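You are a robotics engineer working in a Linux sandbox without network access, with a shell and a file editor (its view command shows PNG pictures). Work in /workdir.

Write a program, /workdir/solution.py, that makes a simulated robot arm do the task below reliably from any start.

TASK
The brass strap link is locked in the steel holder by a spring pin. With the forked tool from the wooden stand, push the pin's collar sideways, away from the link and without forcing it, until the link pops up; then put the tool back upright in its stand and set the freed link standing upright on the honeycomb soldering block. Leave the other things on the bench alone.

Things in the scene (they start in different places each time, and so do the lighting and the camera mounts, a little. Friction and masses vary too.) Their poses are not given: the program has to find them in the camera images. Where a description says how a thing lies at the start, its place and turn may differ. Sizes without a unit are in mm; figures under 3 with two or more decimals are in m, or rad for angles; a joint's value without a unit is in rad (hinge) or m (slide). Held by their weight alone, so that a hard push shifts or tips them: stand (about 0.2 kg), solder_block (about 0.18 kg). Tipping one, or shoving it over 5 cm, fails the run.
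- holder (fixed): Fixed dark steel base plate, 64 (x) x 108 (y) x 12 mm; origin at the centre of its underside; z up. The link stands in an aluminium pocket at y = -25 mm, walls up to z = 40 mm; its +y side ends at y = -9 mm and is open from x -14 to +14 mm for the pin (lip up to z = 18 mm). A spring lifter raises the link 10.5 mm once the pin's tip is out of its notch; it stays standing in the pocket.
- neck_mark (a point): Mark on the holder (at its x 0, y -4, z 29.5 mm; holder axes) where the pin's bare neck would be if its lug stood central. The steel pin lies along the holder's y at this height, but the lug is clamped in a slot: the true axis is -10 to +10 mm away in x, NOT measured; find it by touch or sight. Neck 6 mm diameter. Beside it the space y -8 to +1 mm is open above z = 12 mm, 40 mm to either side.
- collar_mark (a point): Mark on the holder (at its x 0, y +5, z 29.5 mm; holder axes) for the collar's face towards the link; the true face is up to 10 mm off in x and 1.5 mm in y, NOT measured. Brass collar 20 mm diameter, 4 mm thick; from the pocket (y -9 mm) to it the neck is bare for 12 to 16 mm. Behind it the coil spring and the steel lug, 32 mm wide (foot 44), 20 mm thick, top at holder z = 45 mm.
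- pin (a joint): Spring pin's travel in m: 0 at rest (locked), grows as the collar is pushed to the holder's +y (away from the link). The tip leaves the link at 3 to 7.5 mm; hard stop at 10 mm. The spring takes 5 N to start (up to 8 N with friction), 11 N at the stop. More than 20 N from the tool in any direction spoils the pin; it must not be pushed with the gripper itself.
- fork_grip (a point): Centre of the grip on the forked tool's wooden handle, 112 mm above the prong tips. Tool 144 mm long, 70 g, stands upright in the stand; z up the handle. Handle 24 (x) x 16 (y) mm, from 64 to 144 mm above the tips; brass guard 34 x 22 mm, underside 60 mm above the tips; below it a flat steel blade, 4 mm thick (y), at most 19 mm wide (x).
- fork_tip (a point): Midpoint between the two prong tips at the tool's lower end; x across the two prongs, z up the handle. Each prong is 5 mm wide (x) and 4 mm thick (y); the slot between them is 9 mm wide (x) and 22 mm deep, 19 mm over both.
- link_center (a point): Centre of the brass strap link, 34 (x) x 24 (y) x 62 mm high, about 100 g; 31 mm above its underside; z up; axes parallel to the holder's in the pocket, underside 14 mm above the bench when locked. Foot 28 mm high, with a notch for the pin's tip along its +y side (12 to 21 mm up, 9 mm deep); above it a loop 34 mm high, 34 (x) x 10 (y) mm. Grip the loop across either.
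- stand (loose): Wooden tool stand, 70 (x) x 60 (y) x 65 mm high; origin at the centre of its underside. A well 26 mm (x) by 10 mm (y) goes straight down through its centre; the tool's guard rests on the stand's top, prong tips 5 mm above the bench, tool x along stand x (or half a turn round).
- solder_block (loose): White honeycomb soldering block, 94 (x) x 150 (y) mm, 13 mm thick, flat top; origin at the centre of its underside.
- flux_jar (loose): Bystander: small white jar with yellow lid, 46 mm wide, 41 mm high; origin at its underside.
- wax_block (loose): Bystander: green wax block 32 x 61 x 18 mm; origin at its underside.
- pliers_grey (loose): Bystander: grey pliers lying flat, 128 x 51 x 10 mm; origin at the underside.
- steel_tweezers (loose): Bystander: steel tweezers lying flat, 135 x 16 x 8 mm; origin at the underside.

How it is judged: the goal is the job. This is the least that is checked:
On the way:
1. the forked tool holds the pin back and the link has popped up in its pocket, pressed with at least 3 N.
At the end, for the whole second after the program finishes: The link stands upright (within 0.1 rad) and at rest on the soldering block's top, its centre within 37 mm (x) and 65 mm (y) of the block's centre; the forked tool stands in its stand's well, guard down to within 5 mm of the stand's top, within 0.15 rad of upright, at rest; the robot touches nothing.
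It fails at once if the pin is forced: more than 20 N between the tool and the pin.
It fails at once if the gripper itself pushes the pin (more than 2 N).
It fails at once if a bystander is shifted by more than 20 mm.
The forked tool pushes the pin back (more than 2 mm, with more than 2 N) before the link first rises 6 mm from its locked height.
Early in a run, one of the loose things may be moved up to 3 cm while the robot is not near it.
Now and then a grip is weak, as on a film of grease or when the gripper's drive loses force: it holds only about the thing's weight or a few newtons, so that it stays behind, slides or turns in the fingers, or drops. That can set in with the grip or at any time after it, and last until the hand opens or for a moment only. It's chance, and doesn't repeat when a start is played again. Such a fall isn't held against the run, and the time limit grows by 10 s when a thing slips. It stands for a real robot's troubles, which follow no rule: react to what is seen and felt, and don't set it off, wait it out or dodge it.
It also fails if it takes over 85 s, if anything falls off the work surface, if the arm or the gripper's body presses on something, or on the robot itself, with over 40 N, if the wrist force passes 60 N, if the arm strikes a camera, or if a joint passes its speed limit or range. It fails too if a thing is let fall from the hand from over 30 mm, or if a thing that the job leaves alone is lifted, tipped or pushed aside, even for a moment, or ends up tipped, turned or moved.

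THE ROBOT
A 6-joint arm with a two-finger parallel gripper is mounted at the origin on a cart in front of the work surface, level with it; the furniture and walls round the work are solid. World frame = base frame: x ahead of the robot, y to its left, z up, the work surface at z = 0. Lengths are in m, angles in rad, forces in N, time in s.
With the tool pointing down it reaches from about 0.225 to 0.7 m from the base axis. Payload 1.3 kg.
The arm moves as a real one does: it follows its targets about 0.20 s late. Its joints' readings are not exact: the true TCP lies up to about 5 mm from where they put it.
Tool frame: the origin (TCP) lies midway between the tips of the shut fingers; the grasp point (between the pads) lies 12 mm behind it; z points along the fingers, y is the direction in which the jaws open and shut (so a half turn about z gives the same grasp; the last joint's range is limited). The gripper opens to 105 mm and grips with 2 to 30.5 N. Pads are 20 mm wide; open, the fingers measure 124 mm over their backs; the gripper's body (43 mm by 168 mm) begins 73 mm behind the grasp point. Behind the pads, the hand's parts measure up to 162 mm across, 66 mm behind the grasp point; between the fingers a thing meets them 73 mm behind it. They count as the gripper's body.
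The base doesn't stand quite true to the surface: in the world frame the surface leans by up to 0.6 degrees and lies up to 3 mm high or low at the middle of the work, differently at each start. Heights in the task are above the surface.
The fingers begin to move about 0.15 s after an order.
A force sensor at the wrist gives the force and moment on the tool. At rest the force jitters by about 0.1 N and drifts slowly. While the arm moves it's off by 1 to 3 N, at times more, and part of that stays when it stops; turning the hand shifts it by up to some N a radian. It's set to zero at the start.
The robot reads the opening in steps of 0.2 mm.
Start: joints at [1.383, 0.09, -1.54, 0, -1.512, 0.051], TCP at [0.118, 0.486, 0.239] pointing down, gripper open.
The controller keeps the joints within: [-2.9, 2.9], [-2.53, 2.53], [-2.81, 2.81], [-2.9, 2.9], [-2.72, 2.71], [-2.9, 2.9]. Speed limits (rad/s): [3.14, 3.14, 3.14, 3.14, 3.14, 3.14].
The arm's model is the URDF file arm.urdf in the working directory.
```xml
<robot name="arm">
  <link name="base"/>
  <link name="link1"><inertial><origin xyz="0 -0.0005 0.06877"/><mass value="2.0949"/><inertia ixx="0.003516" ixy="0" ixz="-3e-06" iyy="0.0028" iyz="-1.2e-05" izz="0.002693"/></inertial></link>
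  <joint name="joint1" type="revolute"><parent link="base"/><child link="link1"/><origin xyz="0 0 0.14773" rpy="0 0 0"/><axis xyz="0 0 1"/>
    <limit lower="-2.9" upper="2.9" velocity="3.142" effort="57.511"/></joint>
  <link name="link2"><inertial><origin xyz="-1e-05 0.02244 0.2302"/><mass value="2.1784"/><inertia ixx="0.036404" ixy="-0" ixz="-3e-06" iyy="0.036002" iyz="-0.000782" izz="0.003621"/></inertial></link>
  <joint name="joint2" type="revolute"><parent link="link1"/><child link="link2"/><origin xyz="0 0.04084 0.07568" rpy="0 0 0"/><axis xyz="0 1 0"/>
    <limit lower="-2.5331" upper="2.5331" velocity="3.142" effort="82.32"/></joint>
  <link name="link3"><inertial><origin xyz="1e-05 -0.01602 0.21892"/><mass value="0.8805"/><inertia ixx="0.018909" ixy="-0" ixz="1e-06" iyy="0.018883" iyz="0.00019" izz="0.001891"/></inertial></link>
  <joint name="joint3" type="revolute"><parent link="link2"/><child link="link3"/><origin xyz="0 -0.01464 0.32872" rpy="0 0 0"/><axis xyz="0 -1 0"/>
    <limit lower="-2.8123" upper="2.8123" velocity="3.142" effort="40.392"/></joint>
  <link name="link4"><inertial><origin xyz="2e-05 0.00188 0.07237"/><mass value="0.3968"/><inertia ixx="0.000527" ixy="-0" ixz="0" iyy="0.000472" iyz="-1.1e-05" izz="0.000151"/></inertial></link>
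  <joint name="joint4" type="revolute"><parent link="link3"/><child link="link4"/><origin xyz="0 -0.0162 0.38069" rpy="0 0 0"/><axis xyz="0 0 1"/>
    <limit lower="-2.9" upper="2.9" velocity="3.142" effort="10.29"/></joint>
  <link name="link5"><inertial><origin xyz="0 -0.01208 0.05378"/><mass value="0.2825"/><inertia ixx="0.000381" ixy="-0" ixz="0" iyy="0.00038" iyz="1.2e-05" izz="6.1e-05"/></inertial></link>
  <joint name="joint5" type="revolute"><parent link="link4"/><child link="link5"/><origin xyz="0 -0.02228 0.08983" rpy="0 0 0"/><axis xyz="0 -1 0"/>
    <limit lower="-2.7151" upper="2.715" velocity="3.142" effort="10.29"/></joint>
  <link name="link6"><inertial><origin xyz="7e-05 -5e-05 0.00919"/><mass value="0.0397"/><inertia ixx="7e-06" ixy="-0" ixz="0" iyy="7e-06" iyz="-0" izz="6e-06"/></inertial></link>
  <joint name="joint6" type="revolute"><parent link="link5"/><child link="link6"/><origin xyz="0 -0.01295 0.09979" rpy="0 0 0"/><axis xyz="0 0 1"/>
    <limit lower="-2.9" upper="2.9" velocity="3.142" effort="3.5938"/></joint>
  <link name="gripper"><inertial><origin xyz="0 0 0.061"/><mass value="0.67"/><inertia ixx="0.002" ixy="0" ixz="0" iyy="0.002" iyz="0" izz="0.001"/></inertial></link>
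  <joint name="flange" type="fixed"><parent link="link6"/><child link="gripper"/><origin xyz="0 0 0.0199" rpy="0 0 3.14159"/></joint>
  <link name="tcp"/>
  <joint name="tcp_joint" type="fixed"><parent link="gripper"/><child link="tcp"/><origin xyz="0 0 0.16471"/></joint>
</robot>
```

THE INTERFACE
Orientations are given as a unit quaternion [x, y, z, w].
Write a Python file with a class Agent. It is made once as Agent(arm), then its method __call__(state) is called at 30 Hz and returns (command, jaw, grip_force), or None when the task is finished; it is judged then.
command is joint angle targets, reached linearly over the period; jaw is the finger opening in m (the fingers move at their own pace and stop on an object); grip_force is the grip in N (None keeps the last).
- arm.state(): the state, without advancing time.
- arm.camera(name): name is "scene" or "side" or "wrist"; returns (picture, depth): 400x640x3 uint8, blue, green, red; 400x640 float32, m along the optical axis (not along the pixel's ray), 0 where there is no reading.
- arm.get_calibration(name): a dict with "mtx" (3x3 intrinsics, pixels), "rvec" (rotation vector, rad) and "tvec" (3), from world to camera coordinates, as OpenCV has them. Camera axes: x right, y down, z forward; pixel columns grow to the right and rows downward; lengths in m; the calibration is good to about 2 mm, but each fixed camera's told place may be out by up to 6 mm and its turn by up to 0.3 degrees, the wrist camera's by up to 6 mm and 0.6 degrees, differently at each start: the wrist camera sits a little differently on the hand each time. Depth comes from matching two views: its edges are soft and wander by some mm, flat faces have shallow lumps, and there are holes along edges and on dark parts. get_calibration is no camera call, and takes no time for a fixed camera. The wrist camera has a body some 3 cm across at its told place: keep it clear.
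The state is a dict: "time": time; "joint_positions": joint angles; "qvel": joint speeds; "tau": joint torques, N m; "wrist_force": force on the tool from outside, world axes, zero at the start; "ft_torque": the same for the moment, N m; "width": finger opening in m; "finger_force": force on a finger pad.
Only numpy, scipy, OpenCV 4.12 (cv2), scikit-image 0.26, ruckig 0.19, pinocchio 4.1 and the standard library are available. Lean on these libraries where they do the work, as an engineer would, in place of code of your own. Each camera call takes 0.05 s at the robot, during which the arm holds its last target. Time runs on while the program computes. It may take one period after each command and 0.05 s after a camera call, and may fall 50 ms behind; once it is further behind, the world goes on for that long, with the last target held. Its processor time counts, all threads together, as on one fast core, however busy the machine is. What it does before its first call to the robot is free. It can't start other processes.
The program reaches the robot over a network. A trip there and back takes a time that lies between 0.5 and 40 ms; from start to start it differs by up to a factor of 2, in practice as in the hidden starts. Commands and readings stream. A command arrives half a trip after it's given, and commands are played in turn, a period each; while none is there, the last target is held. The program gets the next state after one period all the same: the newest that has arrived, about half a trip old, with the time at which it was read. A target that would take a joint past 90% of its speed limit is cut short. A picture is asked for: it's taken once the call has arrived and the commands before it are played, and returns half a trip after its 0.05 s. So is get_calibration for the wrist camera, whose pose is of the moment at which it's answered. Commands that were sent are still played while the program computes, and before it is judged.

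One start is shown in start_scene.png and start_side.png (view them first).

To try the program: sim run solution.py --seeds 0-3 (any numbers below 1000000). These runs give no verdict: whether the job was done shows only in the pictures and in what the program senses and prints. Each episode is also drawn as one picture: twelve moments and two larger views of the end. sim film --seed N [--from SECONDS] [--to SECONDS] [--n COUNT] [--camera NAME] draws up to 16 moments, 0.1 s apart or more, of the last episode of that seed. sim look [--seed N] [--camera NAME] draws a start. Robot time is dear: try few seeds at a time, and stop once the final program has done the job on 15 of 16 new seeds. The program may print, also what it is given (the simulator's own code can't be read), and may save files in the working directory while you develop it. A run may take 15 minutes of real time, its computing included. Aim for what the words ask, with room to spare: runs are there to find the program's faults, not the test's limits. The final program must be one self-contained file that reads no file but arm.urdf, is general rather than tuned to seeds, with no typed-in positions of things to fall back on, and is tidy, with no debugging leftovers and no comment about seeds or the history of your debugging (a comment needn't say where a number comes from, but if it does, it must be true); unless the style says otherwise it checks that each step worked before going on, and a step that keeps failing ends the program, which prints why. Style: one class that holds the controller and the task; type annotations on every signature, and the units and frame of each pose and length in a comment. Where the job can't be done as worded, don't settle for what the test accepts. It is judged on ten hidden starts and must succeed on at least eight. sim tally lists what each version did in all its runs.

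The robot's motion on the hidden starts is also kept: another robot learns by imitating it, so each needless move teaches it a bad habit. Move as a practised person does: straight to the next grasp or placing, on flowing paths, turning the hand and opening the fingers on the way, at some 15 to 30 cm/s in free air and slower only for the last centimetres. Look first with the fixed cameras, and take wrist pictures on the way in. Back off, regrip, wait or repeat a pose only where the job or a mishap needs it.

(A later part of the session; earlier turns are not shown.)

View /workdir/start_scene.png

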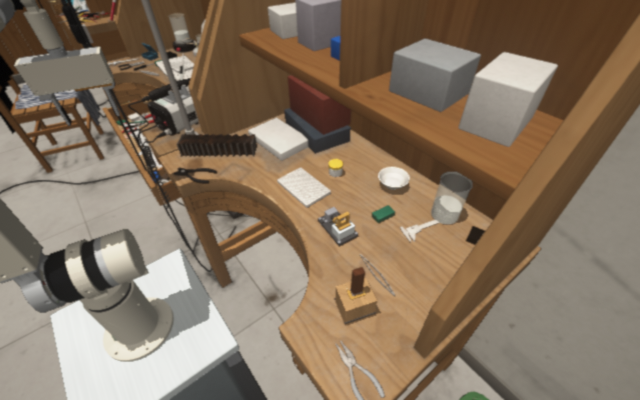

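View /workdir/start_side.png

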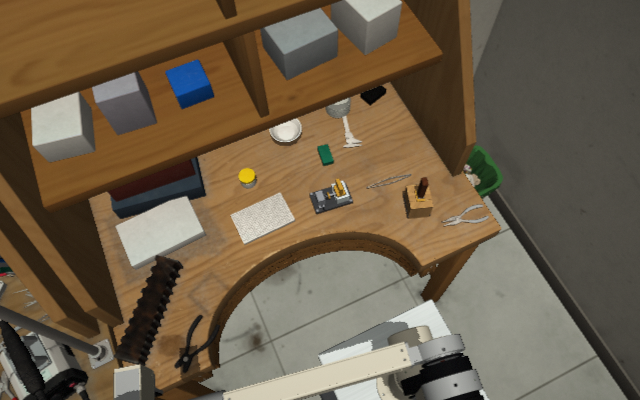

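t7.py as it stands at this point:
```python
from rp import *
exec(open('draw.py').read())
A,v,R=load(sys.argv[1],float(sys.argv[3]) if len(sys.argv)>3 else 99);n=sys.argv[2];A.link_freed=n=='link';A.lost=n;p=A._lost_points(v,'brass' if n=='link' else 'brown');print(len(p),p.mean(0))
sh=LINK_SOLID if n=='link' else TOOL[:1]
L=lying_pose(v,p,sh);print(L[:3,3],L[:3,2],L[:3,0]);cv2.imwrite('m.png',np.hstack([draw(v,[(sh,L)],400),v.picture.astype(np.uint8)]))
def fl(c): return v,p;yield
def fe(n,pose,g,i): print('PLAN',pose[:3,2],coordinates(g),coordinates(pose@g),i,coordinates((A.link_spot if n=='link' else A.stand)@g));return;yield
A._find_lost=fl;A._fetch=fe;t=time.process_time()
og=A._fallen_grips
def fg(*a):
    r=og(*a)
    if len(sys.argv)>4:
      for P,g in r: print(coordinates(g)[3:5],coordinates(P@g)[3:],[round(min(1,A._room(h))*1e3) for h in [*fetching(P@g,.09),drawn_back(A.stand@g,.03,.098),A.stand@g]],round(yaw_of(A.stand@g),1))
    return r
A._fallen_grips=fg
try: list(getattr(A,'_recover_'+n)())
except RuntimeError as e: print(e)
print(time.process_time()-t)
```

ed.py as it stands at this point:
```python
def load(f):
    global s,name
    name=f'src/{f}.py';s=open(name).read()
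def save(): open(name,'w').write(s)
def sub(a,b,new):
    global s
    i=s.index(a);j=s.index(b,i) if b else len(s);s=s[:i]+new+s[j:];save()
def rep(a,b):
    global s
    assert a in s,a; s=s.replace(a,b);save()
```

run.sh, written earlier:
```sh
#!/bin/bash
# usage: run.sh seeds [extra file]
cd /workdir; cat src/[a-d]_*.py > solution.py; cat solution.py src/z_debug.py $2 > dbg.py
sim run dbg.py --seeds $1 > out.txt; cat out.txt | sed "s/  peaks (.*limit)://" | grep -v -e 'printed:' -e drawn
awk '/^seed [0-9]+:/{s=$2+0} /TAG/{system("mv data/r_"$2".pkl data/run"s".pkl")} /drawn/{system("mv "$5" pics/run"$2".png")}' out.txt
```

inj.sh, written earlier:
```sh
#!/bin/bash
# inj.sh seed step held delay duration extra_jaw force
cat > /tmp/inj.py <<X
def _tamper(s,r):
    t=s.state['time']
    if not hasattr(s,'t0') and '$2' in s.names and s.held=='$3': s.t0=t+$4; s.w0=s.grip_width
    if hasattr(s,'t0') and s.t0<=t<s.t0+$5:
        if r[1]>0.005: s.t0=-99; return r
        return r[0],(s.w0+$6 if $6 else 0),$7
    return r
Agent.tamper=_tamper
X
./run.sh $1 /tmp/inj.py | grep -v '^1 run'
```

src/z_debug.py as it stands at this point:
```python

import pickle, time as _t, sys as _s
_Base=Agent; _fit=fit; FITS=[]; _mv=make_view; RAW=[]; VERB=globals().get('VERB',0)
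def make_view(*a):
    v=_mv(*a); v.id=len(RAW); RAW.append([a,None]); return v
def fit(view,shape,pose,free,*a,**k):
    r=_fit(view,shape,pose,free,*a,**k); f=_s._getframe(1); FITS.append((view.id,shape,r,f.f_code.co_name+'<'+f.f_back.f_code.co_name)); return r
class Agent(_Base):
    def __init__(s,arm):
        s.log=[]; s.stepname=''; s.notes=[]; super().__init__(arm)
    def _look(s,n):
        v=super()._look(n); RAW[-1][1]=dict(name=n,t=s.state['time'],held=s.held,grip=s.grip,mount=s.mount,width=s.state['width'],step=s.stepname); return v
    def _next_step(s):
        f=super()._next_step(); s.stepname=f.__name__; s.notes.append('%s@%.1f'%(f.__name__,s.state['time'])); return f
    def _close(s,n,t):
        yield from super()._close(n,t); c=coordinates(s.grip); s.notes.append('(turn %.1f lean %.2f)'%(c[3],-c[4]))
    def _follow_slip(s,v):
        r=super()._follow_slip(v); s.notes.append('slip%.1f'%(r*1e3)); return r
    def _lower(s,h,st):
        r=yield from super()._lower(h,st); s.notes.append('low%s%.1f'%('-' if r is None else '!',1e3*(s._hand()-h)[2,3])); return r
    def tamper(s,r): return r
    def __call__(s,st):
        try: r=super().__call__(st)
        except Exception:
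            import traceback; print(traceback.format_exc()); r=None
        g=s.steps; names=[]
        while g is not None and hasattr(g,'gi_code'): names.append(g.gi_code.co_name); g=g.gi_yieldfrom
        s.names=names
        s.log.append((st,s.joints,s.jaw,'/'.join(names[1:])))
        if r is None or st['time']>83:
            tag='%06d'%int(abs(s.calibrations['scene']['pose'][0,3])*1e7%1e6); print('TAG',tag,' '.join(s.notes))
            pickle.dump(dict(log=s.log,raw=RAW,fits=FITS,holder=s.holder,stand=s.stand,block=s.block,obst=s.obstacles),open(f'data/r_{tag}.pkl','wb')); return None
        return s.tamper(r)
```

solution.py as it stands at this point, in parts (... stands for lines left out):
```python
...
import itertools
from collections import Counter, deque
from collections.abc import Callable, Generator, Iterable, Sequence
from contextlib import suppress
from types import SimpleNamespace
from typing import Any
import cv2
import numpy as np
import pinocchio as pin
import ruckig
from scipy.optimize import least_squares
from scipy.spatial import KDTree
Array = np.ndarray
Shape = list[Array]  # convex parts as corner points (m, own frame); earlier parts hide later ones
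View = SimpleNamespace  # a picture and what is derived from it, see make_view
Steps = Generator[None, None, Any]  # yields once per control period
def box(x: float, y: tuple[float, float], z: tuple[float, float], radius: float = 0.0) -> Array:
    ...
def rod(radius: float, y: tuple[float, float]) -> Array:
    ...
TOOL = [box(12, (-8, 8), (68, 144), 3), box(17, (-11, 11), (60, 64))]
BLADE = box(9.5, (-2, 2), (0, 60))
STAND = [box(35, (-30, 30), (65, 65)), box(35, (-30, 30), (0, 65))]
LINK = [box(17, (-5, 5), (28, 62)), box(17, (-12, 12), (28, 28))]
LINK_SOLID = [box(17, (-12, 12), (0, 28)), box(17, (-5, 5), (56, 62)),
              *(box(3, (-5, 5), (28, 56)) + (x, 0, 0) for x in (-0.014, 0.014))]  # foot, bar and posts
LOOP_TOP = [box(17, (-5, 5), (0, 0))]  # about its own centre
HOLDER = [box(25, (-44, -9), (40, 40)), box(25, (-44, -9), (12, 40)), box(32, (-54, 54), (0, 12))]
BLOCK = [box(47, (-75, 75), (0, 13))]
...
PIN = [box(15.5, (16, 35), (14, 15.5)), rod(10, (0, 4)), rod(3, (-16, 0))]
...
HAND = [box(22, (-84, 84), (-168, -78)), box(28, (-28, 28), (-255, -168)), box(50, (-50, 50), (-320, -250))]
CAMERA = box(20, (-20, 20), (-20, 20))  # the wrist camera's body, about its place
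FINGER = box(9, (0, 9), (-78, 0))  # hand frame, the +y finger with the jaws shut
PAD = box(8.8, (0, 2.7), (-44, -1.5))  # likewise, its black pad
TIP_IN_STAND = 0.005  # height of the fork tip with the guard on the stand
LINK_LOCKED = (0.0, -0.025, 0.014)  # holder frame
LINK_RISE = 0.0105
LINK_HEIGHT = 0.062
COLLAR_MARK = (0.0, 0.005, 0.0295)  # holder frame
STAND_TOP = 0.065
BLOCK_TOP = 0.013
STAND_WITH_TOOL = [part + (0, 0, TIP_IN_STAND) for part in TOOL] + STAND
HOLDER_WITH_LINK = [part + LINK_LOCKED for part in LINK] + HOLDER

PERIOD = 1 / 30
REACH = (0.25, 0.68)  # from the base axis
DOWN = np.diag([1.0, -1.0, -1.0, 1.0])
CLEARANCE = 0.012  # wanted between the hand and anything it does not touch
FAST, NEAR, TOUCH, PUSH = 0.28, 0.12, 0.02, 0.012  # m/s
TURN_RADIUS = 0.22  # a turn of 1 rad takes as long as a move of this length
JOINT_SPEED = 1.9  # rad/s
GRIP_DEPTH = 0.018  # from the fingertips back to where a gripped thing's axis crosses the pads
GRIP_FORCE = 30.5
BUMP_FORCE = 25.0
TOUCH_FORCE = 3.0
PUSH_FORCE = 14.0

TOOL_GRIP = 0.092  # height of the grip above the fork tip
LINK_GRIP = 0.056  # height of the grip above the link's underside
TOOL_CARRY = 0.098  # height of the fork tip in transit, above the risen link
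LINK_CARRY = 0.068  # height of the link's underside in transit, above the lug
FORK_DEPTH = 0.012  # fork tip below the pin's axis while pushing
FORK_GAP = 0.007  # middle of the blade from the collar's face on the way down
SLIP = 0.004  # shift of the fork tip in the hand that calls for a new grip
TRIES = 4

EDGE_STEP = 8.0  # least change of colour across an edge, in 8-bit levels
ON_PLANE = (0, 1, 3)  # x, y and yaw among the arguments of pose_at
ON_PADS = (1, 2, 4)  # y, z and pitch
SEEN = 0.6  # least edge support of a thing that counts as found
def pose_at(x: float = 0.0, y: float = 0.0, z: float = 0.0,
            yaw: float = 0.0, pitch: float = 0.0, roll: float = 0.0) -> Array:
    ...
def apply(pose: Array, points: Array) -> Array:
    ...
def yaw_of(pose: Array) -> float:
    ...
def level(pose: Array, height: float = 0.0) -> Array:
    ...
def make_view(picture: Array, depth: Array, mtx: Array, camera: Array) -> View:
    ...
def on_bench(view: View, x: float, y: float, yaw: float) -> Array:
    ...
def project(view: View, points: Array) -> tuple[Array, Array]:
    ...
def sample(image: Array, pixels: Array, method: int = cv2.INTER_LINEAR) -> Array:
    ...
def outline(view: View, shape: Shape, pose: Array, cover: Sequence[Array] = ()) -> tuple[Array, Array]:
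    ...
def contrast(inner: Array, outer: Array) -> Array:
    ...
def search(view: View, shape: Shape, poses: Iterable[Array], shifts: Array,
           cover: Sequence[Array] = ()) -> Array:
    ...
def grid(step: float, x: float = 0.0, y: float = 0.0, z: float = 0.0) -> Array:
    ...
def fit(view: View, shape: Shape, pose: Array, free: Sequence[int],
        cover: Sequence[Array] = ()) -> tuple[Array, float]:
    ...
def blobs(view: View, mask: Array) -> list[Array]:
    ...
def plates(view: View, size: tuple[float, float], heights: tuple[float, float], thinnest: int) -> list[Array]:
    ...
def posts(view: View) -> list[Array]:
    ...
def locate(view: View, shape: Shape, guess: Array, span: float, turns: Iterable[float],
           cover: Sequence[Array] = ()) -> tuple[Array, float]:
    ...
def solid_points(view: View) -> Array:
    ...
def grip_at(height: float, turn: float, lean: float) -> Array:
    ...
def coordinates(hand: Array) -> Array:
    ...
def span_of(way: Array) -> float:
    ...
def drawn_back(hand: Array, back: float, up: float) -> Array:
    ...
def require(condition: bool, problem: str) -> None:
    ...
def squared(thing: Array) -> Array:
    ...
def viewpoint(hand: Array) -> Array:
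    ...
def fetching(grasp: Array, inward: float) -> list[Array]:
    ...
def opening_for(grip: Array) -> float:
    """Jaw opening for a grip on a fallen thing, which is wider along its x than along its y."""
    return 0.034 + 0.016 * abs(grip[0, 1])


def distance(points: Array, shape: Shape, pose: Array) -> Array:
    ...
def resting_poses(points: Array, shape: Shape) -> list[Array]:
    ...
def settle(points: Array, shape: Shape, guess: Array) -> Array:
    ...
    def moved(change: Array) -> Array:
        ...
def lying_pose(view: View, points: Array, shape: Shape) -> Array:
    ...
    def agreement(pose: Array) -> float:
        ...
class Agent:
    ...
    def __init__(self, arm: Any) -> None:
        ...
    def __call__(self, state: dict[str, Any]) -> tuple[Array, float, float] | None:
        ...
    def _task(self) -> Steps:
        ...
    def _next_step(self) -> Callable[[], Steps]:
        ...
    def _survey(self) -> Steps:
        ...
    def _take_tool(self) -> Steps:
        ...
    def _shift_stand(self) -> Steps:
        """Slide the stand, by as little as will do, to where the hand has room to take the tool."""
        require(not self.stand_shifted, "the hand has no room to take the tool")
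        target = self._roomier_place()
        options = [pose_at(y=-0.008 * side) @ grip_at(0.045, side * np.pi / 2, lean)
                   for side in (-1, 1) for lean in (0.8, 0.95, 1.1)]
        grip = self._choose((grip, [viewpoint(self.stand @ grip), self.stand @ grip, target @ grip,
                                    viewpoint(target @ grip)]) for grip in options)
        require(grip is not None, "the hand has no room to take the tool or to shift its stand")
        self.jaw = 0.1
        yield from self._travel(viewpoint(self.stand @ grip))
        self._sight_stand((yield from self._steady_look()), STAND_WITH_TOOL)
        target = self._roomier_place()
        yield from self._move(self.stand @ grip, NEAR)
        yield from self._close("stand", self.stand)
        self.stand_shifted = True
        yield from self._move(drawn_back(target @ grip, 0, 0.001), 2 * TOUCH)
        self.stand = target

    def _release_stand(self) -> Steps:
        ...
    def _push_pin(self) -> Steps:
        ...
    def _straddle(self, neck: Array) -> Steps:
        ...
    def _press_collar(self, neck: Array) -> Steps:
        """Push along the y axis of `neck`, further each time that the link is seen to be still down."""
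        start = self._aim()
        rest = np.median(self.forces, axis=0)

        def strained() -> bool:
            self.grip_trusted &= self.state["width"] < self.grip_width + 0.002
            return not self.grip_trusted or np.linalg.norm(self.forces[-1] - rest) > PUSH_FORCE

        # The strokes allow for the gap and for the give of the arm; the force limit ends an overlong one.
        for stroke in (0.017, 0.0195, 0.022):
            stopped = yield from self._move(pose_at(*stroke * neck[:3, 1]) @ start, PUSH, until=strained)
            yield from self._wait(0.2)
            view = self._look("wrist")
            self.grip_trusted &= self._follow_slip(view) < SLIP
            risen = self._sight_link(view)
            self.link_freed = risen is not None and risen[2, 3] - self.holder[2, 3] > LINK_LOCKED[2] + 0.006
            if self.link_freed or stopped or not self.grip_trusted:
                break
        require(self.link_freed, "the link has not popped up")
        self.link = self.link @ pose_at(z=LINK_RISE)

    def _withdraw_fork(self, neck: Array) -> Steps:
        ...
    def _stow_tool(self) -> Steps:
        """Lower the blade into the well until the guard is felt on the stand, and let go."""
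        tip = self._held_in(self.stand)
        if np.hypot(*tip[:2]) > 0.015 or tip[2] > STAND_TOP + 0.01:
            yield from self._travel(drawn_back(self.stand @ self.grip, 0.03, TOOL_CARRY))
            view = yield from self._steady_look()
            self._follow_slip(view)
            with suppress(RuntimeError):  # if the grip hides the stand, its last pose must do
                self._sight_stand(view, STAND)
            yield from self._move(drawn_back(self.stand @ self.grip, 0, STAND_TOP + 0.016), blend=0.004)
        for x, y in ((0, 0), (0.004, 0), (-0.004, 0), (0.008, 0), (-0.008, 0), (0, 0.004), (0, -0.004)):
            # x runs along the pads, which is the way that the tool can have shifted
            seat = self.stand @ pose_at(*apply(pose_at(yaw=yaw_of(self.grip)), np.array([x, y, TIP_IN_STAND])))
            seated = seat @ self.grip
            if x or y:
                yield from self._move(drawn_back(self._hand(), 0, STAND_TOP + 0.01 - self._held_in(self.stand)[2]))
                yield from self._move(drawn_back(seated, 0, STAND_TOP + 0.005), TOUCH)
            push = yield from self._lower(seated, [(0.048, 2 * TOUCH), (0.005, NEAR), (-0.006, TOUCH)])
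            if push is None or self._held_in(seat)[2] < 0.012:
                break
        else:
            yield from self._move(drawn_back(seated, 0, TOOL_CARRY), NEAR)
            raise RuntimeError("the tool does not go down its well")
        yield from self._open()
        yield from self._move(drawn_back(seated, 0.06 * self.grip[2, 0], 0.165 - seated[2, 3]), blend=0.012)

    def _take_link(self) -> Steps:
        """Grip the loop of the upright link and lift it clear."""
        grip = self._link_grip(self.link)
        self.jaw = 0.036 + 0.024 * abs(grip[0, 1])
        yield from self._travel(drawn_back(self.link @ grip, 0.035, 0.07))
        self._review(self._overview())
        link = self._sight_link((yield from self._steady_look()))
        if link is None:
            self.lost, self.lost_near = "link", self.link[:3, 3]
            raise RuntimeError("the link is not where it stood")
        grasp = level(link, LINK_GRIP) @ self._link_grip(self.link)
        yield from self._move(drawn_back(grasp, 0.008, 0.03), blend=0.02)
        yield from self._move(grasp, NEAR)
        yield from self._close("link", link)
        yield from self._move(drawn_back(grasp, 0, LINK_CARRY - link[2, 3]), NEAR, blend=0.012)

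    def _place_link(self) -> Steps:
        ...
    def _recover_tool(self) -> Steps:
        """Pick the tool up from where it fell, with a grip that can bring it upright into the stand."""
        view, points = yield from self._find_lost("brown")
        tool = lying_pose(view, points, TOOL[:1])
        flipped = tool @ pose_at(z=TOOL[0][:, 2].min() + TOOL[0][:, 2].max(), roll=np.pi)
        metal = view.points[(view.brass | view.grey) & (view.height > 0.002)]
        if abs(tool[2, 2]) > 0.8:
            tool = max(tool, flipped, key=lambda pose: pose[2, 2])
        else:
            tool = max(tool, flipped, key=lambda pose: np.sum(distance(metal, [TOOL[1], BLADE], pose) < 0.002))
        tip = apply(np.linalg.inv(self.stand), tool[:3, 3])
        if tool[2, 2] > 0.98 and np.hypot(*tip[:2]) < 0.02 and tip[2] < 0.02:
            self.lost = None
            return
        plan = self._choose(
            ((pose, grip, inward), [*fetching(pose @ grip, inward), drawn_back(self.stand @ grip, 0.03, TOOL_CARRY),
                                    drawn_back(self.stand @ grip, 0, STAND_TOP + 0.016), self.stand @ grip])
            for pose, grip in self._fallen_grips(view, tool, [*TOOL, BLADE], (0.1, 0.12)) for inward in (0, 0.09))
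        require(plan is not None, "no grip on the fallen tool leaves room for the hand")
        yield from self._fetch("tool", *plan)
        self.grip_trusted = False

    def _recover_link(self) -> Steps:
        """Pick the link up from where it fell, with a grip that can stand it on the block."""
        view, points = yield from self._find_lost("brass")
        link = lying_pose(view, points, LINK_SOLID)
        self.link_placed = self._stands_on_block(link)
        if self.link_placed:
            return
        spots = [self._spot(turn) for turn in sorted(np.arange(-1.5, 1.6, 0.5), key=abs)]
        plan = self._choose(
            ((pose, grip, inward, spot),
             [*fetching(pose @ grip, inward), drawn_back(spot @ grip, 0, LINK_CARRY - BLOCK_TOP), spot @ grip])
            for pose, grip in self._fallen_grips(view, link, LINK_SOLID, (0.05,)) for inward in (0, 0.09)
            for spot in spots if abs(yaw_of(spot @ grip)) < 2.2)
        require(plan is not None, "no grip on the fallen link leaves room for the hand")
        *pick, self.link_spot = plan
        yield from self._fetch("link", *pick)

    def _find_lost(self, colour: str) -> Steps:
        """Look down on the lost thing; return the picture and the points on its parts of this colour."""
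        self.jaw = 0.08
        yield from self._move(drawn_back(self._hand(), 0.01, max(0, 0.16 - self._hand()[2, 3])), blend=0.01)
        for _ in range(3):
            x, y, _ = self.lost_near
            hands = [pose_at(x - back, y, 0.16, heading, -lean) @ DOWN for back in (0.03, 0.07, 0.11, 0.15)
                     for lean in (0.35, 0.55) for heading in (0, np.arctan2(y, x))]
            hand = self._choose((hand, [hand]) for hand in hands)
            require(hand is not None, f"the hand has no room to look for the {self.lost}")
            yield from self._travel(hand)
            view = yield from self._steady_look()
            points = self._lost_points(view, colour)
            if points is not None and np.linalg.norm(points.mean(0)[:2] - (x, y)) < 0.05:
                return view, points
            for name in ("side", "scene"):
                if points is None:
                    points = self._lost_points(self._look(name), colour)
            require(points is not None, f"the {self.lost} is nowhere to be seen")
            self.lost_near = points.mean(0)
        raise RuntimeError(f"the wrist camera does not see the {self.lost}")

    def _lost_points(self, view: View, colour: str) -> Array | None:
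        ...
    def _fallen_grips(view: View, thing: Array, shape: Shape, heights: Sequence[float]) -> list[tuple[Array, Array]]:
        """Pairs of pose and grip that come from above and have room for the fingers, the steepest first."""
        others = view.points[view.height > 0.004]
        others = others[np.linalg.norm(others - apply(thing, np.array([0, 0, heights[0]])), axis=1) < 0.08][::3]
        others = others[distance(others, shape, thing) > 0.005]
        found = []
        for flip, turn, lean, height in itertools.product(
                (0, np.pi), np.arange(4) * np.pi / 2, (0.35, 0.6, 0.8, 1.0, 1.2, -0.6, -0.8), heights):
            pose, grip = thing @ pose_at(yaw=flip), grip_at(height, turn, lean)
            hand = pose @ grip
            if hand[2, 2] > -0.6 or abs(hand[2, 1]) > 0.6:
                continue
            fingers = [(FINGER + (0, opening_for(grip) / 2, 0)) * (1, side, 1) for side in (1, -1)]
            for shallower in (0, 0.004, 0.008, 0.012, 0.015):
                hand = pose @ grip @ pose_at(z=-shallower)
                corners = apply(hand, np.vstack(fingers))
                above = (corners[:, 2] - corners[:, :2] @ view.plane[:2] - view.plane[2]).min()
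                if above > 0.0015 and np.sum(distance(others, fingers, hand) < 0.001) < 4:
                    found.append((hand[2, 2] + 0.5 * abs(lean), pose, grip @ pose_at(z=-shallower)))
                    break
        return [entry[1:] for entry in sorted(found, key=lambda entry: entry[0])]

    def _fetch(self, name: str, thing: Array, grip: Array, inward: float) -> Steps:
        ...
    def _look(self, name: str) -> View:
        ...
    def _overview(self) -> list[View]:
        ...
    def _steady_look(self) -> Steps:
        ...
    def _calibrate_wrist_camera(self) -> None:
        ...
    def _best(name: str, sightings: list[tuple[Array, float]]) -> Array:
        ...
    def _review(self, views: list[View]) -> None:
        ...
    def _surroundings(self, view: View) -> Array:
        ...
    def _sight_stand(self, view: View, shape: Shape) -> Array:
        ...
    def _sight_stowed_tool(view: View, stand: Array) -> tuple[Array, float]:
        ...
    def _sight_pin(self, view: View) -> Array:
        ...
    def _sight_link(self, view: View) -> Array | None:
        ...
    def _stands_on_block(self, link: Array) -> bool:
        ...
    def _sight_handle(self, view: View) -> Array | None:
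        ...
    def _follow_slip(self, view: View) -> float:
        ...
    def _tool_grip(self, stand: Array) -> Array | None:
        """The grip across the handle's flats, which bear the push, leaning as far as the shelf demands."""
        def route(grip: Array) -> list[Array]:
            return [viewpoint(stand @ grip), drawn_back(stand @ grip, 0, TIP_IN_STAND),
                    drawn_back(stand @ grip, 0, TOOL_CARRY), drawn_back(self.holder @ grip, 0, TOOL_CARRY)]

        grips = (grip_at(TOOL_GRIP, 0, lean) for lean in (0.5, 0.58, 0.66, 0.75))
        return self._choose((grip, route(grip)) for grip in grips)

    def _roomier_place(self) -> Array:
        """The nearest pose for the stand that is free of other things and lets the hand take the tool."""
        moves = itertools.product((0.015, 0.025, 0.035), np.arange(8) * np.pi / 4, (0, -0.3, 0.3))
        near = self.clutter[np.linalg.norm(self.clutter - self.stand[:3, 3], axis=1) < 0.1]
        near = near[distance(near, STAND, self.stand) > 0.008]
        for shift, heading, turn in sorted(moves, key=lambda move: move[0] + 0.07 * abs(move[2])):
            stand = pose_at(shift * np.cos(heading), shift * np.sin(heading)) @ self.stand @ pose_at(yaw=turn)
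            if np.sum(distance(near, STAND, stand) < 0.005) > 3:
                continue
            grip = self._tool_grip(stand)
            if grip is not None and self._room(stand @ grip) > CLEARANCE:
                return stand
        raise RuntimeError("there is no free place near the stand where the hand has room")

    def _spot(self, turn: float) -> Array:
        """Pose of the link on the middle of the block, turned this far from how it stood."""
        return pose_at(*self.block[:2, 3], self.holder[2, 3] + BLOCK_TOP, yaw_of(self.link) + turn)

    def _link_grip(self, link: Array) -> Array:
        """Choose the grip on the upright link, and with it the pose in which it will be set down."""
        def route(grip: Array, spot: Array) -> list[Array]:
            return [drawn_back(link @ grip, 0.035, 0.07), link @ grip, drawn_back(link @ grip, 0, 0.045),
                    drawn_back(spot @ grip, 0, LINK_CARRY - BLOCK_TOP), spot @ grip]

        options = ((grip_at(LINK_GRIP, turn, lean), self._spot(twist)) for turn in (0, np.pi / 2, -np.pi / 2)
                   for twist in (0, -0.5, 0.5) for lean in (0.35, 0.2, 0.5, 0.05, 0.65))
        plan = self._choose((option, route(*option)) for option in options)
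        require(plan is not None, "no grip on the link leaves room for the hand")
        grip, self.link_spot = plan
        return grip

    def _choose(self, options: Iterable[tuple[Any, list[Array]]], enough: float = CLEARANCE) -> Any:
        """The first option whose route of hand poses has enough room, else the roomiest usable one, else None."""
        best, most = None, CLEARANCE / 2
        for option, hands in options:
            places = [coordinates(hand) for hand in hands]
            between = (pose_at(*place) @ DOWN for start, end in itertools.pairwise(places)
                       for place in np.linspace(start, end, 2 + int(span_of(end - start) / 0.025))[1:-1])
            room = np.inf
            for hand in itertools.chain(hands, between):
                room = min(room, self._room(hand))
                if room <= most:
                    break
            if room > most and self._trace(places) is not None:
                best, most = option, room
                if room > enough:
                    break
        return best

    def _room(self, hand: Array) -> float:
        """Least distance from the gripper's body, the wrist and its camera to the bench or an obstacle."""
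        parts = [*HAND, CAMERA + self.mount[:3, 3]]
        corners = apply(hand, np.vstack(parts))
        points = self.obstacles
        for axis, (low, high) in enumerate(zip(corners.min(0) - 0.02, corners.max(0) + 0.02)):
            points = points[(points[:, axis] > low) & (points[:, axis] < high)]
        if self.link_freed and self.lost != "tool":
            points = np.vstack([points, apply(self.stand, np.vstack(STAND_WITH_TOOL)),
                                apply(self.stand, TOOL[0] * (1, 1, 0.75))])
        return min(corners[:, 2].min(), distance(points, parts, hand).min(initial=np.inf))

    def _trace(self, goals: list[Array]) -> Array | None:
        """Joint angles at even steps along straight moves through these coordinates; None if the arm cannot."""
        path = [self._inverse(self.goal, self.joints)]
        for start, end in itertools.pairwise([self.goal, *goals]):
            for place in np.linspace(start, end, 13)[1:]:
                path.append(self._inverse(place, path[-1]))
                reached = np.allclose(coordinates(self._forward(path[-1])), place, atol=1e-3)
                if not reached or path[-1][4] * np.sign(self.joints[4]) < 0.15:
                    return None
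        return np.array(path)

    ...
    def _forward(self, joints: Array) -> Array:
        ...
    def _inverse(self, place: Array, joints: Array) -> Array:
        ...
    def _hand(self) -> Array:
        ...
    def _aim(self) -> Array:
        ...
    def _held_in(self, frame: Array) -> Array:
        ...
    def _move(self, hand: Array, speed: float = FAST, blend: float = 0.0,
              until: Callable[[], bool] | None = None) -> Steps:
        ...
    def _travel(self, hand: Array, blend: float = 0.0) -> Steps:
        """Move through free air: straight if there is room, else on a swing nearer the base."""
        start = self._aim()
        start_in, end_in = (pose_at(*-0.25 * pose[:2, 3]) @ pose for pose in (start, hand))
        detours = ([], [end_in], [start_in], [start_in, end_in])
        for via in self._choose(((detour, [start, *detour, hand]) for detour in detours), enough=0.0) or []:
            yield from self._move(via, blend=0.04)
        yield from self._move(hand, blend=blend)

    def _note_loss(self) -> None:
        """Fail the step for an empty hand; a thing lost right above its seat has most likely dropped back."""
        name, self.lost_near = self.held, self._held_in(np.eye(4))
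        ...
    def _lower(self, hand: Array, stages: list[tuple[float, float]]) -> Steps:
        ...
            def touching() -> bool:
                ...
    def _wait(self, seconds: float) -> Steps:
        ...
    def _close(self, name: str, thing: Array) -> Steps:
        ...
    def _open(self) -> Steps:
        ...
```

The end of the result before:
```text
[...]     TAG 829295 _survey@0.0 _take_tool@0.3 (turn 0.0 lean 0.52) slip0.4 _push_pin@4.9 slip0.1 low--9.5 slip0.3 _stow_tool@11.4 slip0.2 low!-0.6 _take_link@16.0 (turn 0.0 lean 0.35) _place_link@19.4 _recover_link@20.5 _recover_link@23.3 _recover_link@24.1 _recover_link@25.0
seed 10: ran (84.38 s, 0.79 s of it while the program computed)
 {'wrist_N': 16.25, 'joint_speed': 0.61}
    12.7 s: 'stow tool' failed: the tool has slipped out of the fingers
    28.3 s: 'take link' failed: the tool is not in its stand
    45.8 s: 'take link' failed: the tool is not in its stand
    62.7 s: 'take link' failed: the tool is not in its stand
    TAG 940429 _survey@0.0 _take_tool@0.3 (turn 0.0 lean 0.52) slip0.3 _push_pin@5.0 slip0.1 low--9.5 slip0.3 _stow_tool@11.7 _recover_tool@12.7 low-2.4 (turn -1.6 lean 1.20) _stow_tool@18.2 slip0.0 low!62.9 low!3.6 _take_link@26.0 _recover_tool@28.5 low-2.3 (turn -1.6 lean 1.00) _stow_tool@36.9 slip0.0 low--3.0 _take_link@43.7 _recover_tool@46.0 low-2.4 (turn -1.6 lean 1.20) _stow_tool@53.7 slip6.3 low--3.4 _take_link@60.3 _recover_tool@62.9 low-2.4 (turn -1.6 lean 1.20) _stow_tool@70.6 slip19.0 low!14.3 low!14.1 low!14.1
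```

```bash
cd /workdir; OMP_NUM_THREADS=1 python t7.py 15 link 99 v; sim film --seed 10 --from 15 --to 28 --n 16 --camera scene
```

```bash
cd /workdir; sleep 8; cp $(ls -t pics/part_* | head -1) m.png
```

View /workdir/m.png

```text
2145 [ 0.5688 -0.2129  0.0222]
[ 0.5773 -0.1882  0.0155] [-0.2665 -0.9637 -0.015 ] [ 0.9635 -0.266  -0.0294]
[-1.5708 -1.    ] [-1.8597  0.5855 -0.0353] [-28, -34, -35, 14, 83, 31] -1.4
[ 1.5708 -1.    ] [-1.8597  0.5855 -0.0353] [-28, -34, -35, 14, 15, 31] 1.7
[-1.5708 -1.2   ] [-1.8521  0.3856 -0.0317] [-22, -11, -10, 44, 12, 21] -1.4
[ 1.5708 -1.2   ] [-1.8521  0.3856 -0.0317] [-22, -11, -10, 44, 20, 18] 1.7
[1.5708 0.8   ] [ 1.272  -0.7854  0.0416] [-21, -25, -35, 1, 37, 18] 1.7
[-1.5708 -0.8   ] [-1.8696  0.7854 -0.0416] [-21, -25, -35, 1, 80, 23] -1.4
[ 1.5708 -0.8   ] [-1.8696  0.7854 -0.0416] [-21, -25, -35, 1, 15, 23] 1.7
[-1.5708  0.8   ] [ 1.272  -0.7854  0.0416] [-21, -25, -35, 1, 27, 19] -1.4
no grip on the fallen link leaves room for the hand
0.262288493
picture: /workdir/pics/part_1_10.png
```

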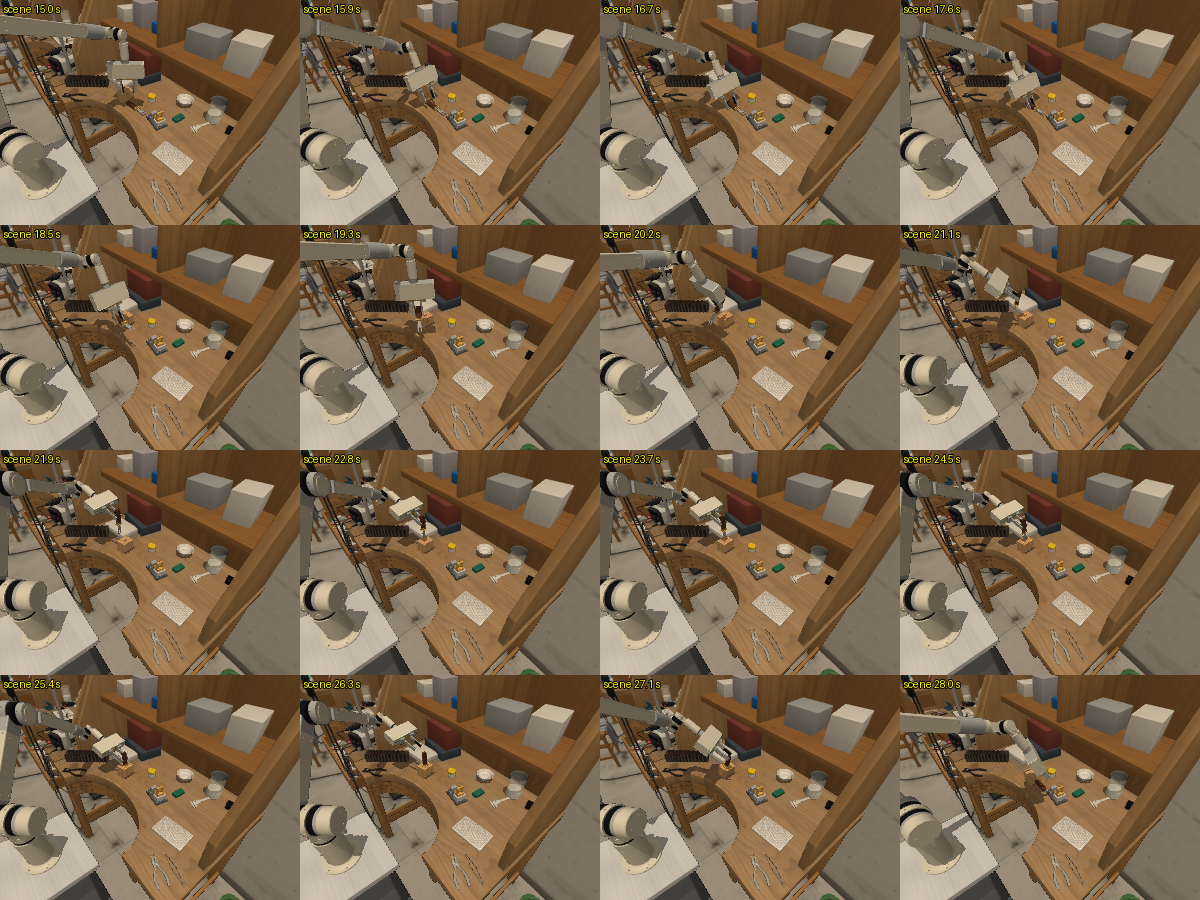

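```bash
cd /workdir; python - <<'E'
from ed import *
load('a_head')
rep("FINGER =","JAWS = box(10, (-35, 35), (-78, 0))  # hand frame, both fingers half open\nFINGER =")
load('c_vision')
rep("0.034 + 0.016 * abs","0.038 + 0.018 * abs")
load('b_const')
rep("HOLDER_WITH_LINK =","""# Points up the upright edges of the stand and of the tool in it, in the stand's frame.
STAND_POINTS = np.vstack([box(*((35, (-30, 30)) if z < 70 else (12, (-8, 8))), (z, z)) for z in range(23, 150, 14)])
HOLDER_WITH_LINK =""")
load('d_agent')
sub("    def _choose","        for option, hands in options",'''    def _choose(self, options: Iterable[tuple[Any, list[Array]]], mind_tool: bool,
                enough: float = CLEARANCE, least: float = CLEARANCE / 2) -> Any:
        """The first option whose route of hand poses has enough room, else the roomiest usable one, else None."""
        best, most = None, least
''')
rep("room = min(room, self._room(hand))","room = min(room, self._room(hand, mind_tool))")
sub("    def _room","        parts = [*HAND",'''    def _room(self, hand: Array, mind_tool: bool) -> float:
        """Least distance from the gripper's body, the wrist and its camera to the bench or an obstacle.

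        With `mind_tool`, they and the fingers must also keep clear of the stand and the tool in it.
        """
''')
sub("        if self.link_freed and self.lost != \"tool\":","    def _trace",'''        room = min(corners[:, 2].min(), distance(points, parts, hand).min(initial=np.inf))
        if mind_tool:
            room = min(room, distance(apply(self.stand, STAND_POINTS), [*parts, JAWS], hand).min())
        return room

''')
sub("        start = self._aim()\n        start_in","            yield from self._move(via",'''        start = self._aim()
        end_high = drawn_back(hand, 0, max(0, start[2, 3] - hand[2, 3]))
        start_in, end_in = (pose_at(*-0.25 * pose[:2, 3]) @ pose for pose in (start, end_high))
        detours = ([], [end_high], [end_in], [start_in], [start_in, end_in])
        mind_tool = "tool" not in (self.held, self.lost)
        enough = min(CLEARANCE / 2, self._room(start, mind_tool), self._room(hand, mind_tool)) - 0.001
        routes = ((detour, [start, *detour, hand]) for detour in detours)
        detour = self._choose(routes, mind_tool, enough, least=enough - CLEARANCE)
        require(detour is not None, "there is no clear way for the hand")
        for via in detour:
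''')
rep("straight if there is room, else on a swing nearer the base.","straight if there is room, else higher up or on a swing nearer the base.")
rep("self._move(via, blend=0.04)","self._move(via, blend=0.025)")
rep('''        grip = self._choose((grip, [viewpoint(self.stand @ grip), self.stand @ grip, target @ grip,
                                    viewpoint(target @ grip)]) for grip in options)''','''        routes = ((grip, [viewpoint(self.stand @ grip), self.stand @ grip, target @ grip, viewpoint(target @ grip)])
                  for grip in options)
        grip = self._choose(routes, mind_tool=False)''')
rep("        plan = self._choose(\n            ((pose, grip, inward), [","        routes = (\n            ((pose, grip, inward), [")
rep('''        require(plan is not None, "no grip on the fallen tool''','''        plan = self._choose(routes, mind_tool=False)
        require(plan is not None, "no grip on the fallen tool''')
rep("        plan = self._choose(\n            ((pose, grip, inward, spot)","        routes = (\n            ((pose, grip, inward, spot)")
rep('''        require(plan is not None, "no grip on the fallen link''','''        plan = self._choose(routes, mind_tool=True)
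        require(plan is not None, "no grip on the fallen link''')
rep("self._choose((hand, [hand]) for hand in hands)","self._choose(((hand, [hand]) for hand in hands), mind_tool=True)")
rep("pose_at(x - back, y, 0.16,","pose_at(x - back, y, ABOVE_HANDLE,");rep("max(0, 0.16 - self._hand()","max(0, ABOVE_HANDLE - self._hand()");rep("0.165 - seated[2, 3]","ABOVE_HANDLE - seated[2, 3]")
rep("self._choose((grip, route(grip)) for grip in grips)","self._choose(((grip, route(grip)) for grip in grips), mind_tool=False)")
rep("self._room(stand @ grip) >","self._room(stand @ grip, mind_tool=False) >")
rep("self._choose((option, route(*option)) for option in options)","self._choose(((option, route(*option)) for option in options), mind_tool=True)")
sub('        """Pairs of pose and grip','        others = view','''        """Pairs of pose and grip that come from above and have room for the fingers, the handiest first.

        The closing jaws can swivel a loose thing a little; the pose is the one that it then has.
        """
''')
sub("        for flip, turn, lean, height in","            hand = pose @ grip\n",'''        for flip, turn, lean, height, swivel in itertools.product(
                (0, np.pi), np.arange(4) * np.pi / 2, (0.35, 0.6, 0.8, 1.0, 1.2, -0.8), heights, (0, -0.4, 0.4)):
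            centre = pose_at(*apply(thing, np.array([0, 0, height])))
            pose = centre @ pose_at(yaw=swivel) @ np.linalg.inv(centre) @ thing @ pose_at(yaw=flip)
            grip = grip_at(height, turn, lean)
''')
rep('''                    found.append((hand[2, 2] + 0.5 * abs(lean), pose,''','''                    awkwardness = hand[2, 2] + 0.5 * abs(lean) + abs(swivel)
                    found.append((awkwardness, pose,''')
load('b_const')
rep("FORK_DEPTH =","ABOVE_HANDLE = 0.17  # height at which the fingertips pass over the tool in its stand\nFORK_DEPTH =")
load('z_debug')
rep("    def tamper",'''    def _choose(s,o,*a,**k):
        r=super()._choose(o,*a,**k)
        if isinstance(r,list) and r: s.notes.append('DETOUR%d'%len(r))
        return r
    def tamper''')
E
cat src/[a-d]_*.py > solution.py; OMP_NUM_THREADS=1 python t7.py 15 link; ./inj.sh 15 _place_link link 0.6 0.25 0.004 30;  ./inj.sh 10 _stow_tool tool 0.45 0.3 0.004 30; ./inj.sh 18 _place_link link 0.45 0.25 0.004 30
```

```text
2145 [ 0.5688 -0.2129  0.0222]
[ 0.5773 -0.1882  0.0155] [-0.2665 -0.9637 -0.015 ] [ 0.9635 -0.266  -0.0294]
seed 15: ran (1.6 s, 0.08 s of it while the program computed)
 {'wrist_N': 0.02, 'joint_speed': 0.0}
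    Traceback (most recent call last):
      File "/workdir/dbg.py", line 1165, in __call__
        try: r=super().__call__(st)
               ~~~~~~~~~~~~~~~~^^^^
      File "/workdir/dbg.py", line 475, in __call__
        next(self.steps)
        ~~~~^^^^^^^^^^^^
      File "/workdir/dbg.py", line 491, in _task
        yield from step()
      File "/workdir/dbg.py", line 537, in _take_tool
        grip = self._tool_grip(self.stand)
      File "/workdir/dbg.py", line 973, in _tool_grip
        return self._choose(((grip, route(grip)) for grip in grips), mind_tool=False)
               ^^^^^^^^^^^^
    AttributeError: 'Agent' object has no attribute '_choose'. Did you mean: '_close'?
    
    TAG 829295 _survey@0.0 _take_tool@0.3
seed 10: ran (1.61 s, 0.08 s of it while the program computed)
 {'wrist_N': 0.01, 'joint_speed': 0.0}
    Traceback (most recent call last):
      File "/workdir/dbg.py", line 1165, in __call__
        try: r=super().__call__(st)
               ~~~~~~~~~~~~~~~~^^^^
      File "/workdir/dbg.py", line 475, in __call__
        next(self.steps)
        ~~~~^^^^^^^^^^^^
      File "/workdir/dbg.py", line 491, in _task
        yield from step()
      File "/workdir/dbg.py", line 537, in _take_tool
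        grip = self._tool_grip(self.stand)
      File "/workdir/dbg.py", line 973, in _tool_grip
        return self._choose(((grip, route(grip)) for grip in grips), mind_tool=False)
               ^^^^^^^^^^^^
    AttributeError: 'Agent' object has no attribute '_choose'. Did you mean: '_close'?
    
    TAG 940429 _survey@0.0 _take_tool@0.3
seed 18: ran (1.61 s, 0.08 s of it while the program computed)
 {'wrist_N': 0.01, 'joint_speed': 0.0}
    Traceback (most recent call last):
      File "/workdir/dbg.py", line 1165, in __call__
        try: r=super().__call__(st)
               ~~~~~~~~~~~~~~~~^^^^
      File "/workdir/dbg.py", line 475, in __call__
        next(self.steps)
        ~~~~^^^^^^^^^^^^
      File "/workdir/dbg.py", line 491, in _task
        yield from step()
      File "/workdir/dbg.py", line 537, in _take_tool
        grip = self._tool_grip(self.stand)
      File "/workdir/dbg.py", line 973, in _tool_grip
        return self._choose(((grip, route(grip)) for grip in grips), mind_tool=False)
               ^^^^^^^^^^^^
    AttributeError: 'Agent' object has no attribute '_choose'. Did you mean: '_close'?
    
    TAG 037036 _survey@0.0 _take_tool@0.3
Traceback (most recent call last):
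  File "<stdin>", line 55, in <module>
  File "/workdir/ed.py", line 10, in rep
    assert a in s,a; s=s.replace(a,b);save()
           ^^^^^^
AssertionError: self._room(stand @ grip) >
Traceback (most recent call last):
  File "/workdir/t7.py", line 16, in <module>
    try: list(getattr(A,'_recover_'+n)())
         ~~~~^^^^^^^^^^^^^^^^^^^^^^^^^^^^
  File "/workdir/solution.py", line 737, in _recover_link
    spots = [self._spot(turn) for turn in sorted(np.arange(-1.5, 1.6, 0.5), key=abs)]
             ^^^^^^^^^^
AttributeError: 'Agent' object has no attribute '_spot'
```

```bash
cd /workdir; python - <<'E'
from ed import *
load('d_agent')
sub("    def _room(","    def _trace",'''    def _roomier_place(self) -> Array:
        """The nearest pose for the stand that is free of other things and lets the hand take the tool."""
        moves = itertools.product((0.015, 0.025, 0.035), np.arange(8) * np.pi / 4, (0, -0.3, 0.3))
        near = self.clutter[np.linalg.norm(self.clutter - self.stand[:3, 3], axis=1) < 0.1]
        near = near[distance(near, STAND, self.stand) > 0.008]
        for shift, heading, turn in sorted(moves, key=lambda move: move[0] + 0.07 * abs(move[2])):
            stand = pose_at(shift * np.cos(heading), shift * np.sin(heading)) @ self.stand @ pose_at(yaw=turn)
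            if np.sum(distance(near, STAND, stand) < 0.005) > 3:
                continue
            grip = self._tool_grip(stand)
            if grip is not None and self._room(stand @ grip, mind_tool=False) > CLEARANCE:
                return stand
        raise RuntimeError("there is no free place near the stand where the hand has room")

    def _spot(self, turn: float) -> Array:
        """Pose of the link on the middle of the block, turned this far from how it stood."""
        return pose_at(*self.block[:2, 3], self.holder[2, 3] + BLOCK_TOP, yaw_of(self.link) + turn)

    def _link_grip(self) -> Array:
        """Choose the grip on the upright link, and with it the pose in which it will be set down."""
        def route(grip: Array, spot: Array) -> list[Array]:
            grasp = self.link @ grip
            return [drawn_back(grasp, *LINK_VIEW), grasp, drawn_back(grasp, 0, LINK_CARRY - self.link[2, 3]),
                    drawn_back(spot @ grip, 0, LINK_CARRY - BLOCK_TOP), spot @ grip]

        options = ((grip_at(LINK_GRIP, turn, lean), self._spot(twist)) for turn in (0, np.pi / 2, -np.pi / 2)
                   for twist in (0, -0.5, 0.5) for lean in (0.35, 0.2, 0.5, 0.05, 0.65))
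        plan = self._choose(((option, route(*option)) for option in options), mind_tool=True)
        require(plan is not None, "no grip on the link leaves room for the hand")
        grip, self.link_spot = plan
        return grip

    def _choose(self, options: Iterable[tuple[Any, list[Array]]], mind_tool: bool,
                enough: float = CLEARANCE, least: float = CLEARANCE / 2) -> Any:
        """The first option whose route of hand poses has enough room, else the roomiest usable one, else None."""
        best, most = None, least
        for option, hands in options:
            places = [coordinates(hand) for hand in hands]
            between = (pose_at(*place) @ DOWN for start, end in itertools.pairwise(places)
                       for place in np.linspace(start, end, 2 + int(span_of(end - start) / 0.025))[1:-1])
            room = np.inf
            for hand in itertools.chain(hands, between):
                room = min(room, self._room(hand, mind_tool))
                if room <= most:
                    break
            if room > most and self._trace(places) is not None:
                best, most = option, room
                if room > enough:
                    break
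        return best

    def _room(self, hand: Array, mind_tool: bool) -> float:
        """Least distance from the gripper's body, the wrist and its camera to the bench or an obstacle.

        With `mind_tool`, they and the fingers must also keep clear of the stand and the tool in it.
        """
        parts = [*HAND, CAMERA + self.mount[:3, 3]]
        corners = apply(hand, np.vstack(parts))
        points = self.obstacles
        for axis, (low, high) in enumerate(zip(corners.min(0) - 0.02, corners.max(0) + 0.02)):
            points = points[(points[:, axis] > low) & (points[:, axis] < high)]
        room = min(corners[:, 2].min(), distance(points, parts, hand).min(initial=np.inf))
        if mind_tool:
            room = min(room, distance(apply(self.stand, STAND_POINTS), [*parts, JAWS], hand).min())
        return room

''')
rep("self._link_grip(self.link)","self._link_grip()");rep("drawn_back(self.link @ grip, 0.035, 0.07)","drawn_back(self.link @ grip, *LINK_VIEW)")
sub('        """Pairs of pose and grip','        others = view','''        """Pairs of pose and grip that come from above and have room for the fingers, the handiest first.

        The closing jaws can swivel a loose thing a little; the pose is the one that it then has.
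        """
''')
sub("        for flip, turn, lean, height in","            hand = pose @ grip\n",'''        for flip, turn, lean, height, swivel in itertools.product(
                (0, np.pi), np.arange(4) * np.pi / 2, (0.35, 0.6, 0.8, 1.0, 1.2, -0.8), heights, (0, -0.4, 0.4)):
            centre = pose_at(*apply(thing, np.array([0, 0, height])))
            pose = centre @ pose_at(yaw=swivel) @ np.linalg.inv(centre) @ thing @ pose_at(yaw=flip)
            grip = grip_at(height, turn, lean)
''')
rep('''                    found.append((hand[2, 2] + 0.5 * abs(lean), pose,''','''                    awkwardness = hand[2, 2] + 0.5 * abs(lean) + abs(swivel)
                    found.append((awkwardness, pose,''')
load('b_const')
rep("FORK_DEPTH =","LINK_VIEW = (0.035, 0.07)  # the hand views the link from this far back and up\nABOVE_HANDLE = 0.17  # height at which the fingertips pass over the tool in its stand\nFORK_DEPTH =")
load('z_debug')
rep("    def tamper",'''    def _choose(s,o,*a,**k):
        r=super()._choose(o,*a,**k)
        if isinstance(r,list) and r: s.notes.append('DETOUR%d'%len(r))
        return r
    def tamper''')
E
cat > chk.py <<'E'
import re,solution
s=open('solution.py').read();m=[n for n in set(re.findall(r'self\.(_\w+)',s)) if not hasattr(solution.Agent,n)];assert not m,m
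E
sed -i 's|^sim run|python chk.py \|\| exit 1\nsim run|' run.sh
cat src/[a-d]_*.py > solution.py; OMP_NUM_THREADS=1 python t7.py 15 link 2>&1 | tail -1; ./inj.sh 15 _place_link link 0.6 0.25 0.004 30; grep -q Traceback out.txt || { ./inj.sh 10 _stow_tool tool 0.45 0.3 0.004 30; ./inj.sh 18 _place_link link 0.45 0.25 0.004 30; }
```

```text
TypeError: object of type 'NoneType' has no len()
seed 15: ran (27.52 s, 1.62 s of it while the program computed)
 {'wrist_N': 9.57, 'joint_speed': 0.32}
    20.5 s: 'place link' failed: the link has slipped out of the fingers
    22.9 s: 'recover link' failed: no grip on the fallen link leaves room for the hand
    23.8 s: 'recover link' failed: no grip on the fallen link leaves room for the hand
    24.7 s: 'recover link' failed: no grip on the fallen link leaves room for the hand
    25.7 s: 'recover link' failed: no grip on the fallen link leaves room for the hand
    Giving up: 'recover link' failed 4 times.
    TAG 829295 _survey@0.0 _take_tool@0.3 (turn 0.0 lean 0.52) slip0.0 _push_pin@4.9 slip0.1 low--9.5 slip0.2 _stow_tool@11.4 slip0.1 low!-0.6 _take_link@16.0 (turn 0.0 lean 0.35) _place_link@19.3 _recover_link@20.5 _recover_link@23.4 _recover_link@24.3 _recover_link@25.2
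seed 10: ran (35.54 s, 0.27 s of it while the program computed)
 {'wrist_N': 14.45, 'joint_speed': 0.61}
    12.7 s: 'stow tool' failed: the tool has slipped out of the fingers
    Done: the tool is in its stand and the link stands on the block.
    TAG 940429 _survey@0.0 _take_tool@0.3 (turn 0.0 lean 0.52) slip0.3 _push_pin@5.0 slip0.3 low--9.5 slip0.4 _stow_tool@11.7 _recover_tool@12.7 low-2.4 (turn -1.6 lean 1.20) _stow_tool@18.2 slip0.0 low!62.1 low!3.0 _take_link@26.2 (turn 0.0 lean 0.35) _place_link@30.7 low!-0.4
seed 18: ran (31.17 s, 0.34 s of it while the program computed)
 {'wrist_N': 11.85, 'joint_speed': 0.42}
    20.0 s: 'place link' failed: the link has slipped out of the fingers
    Done: the tool is in its stand and the link stands on the block.
    TAG 037036 _survey@0.0 _take_tool@0.3 (turn 0.0 lean 0.50) slip0.3 _push_pin@4.9 slip0.0 low--9.5 slip0.1 _stow_tool@11.2 slip0.0 low!-0.2 _take_link@15.8 (turn 0.0 lean 0.35) _place_link@19.0 _recover_link@20.0 low-2.2 (turn -1.6 lean 1.00) _place_link@26.0 low!5.6
```

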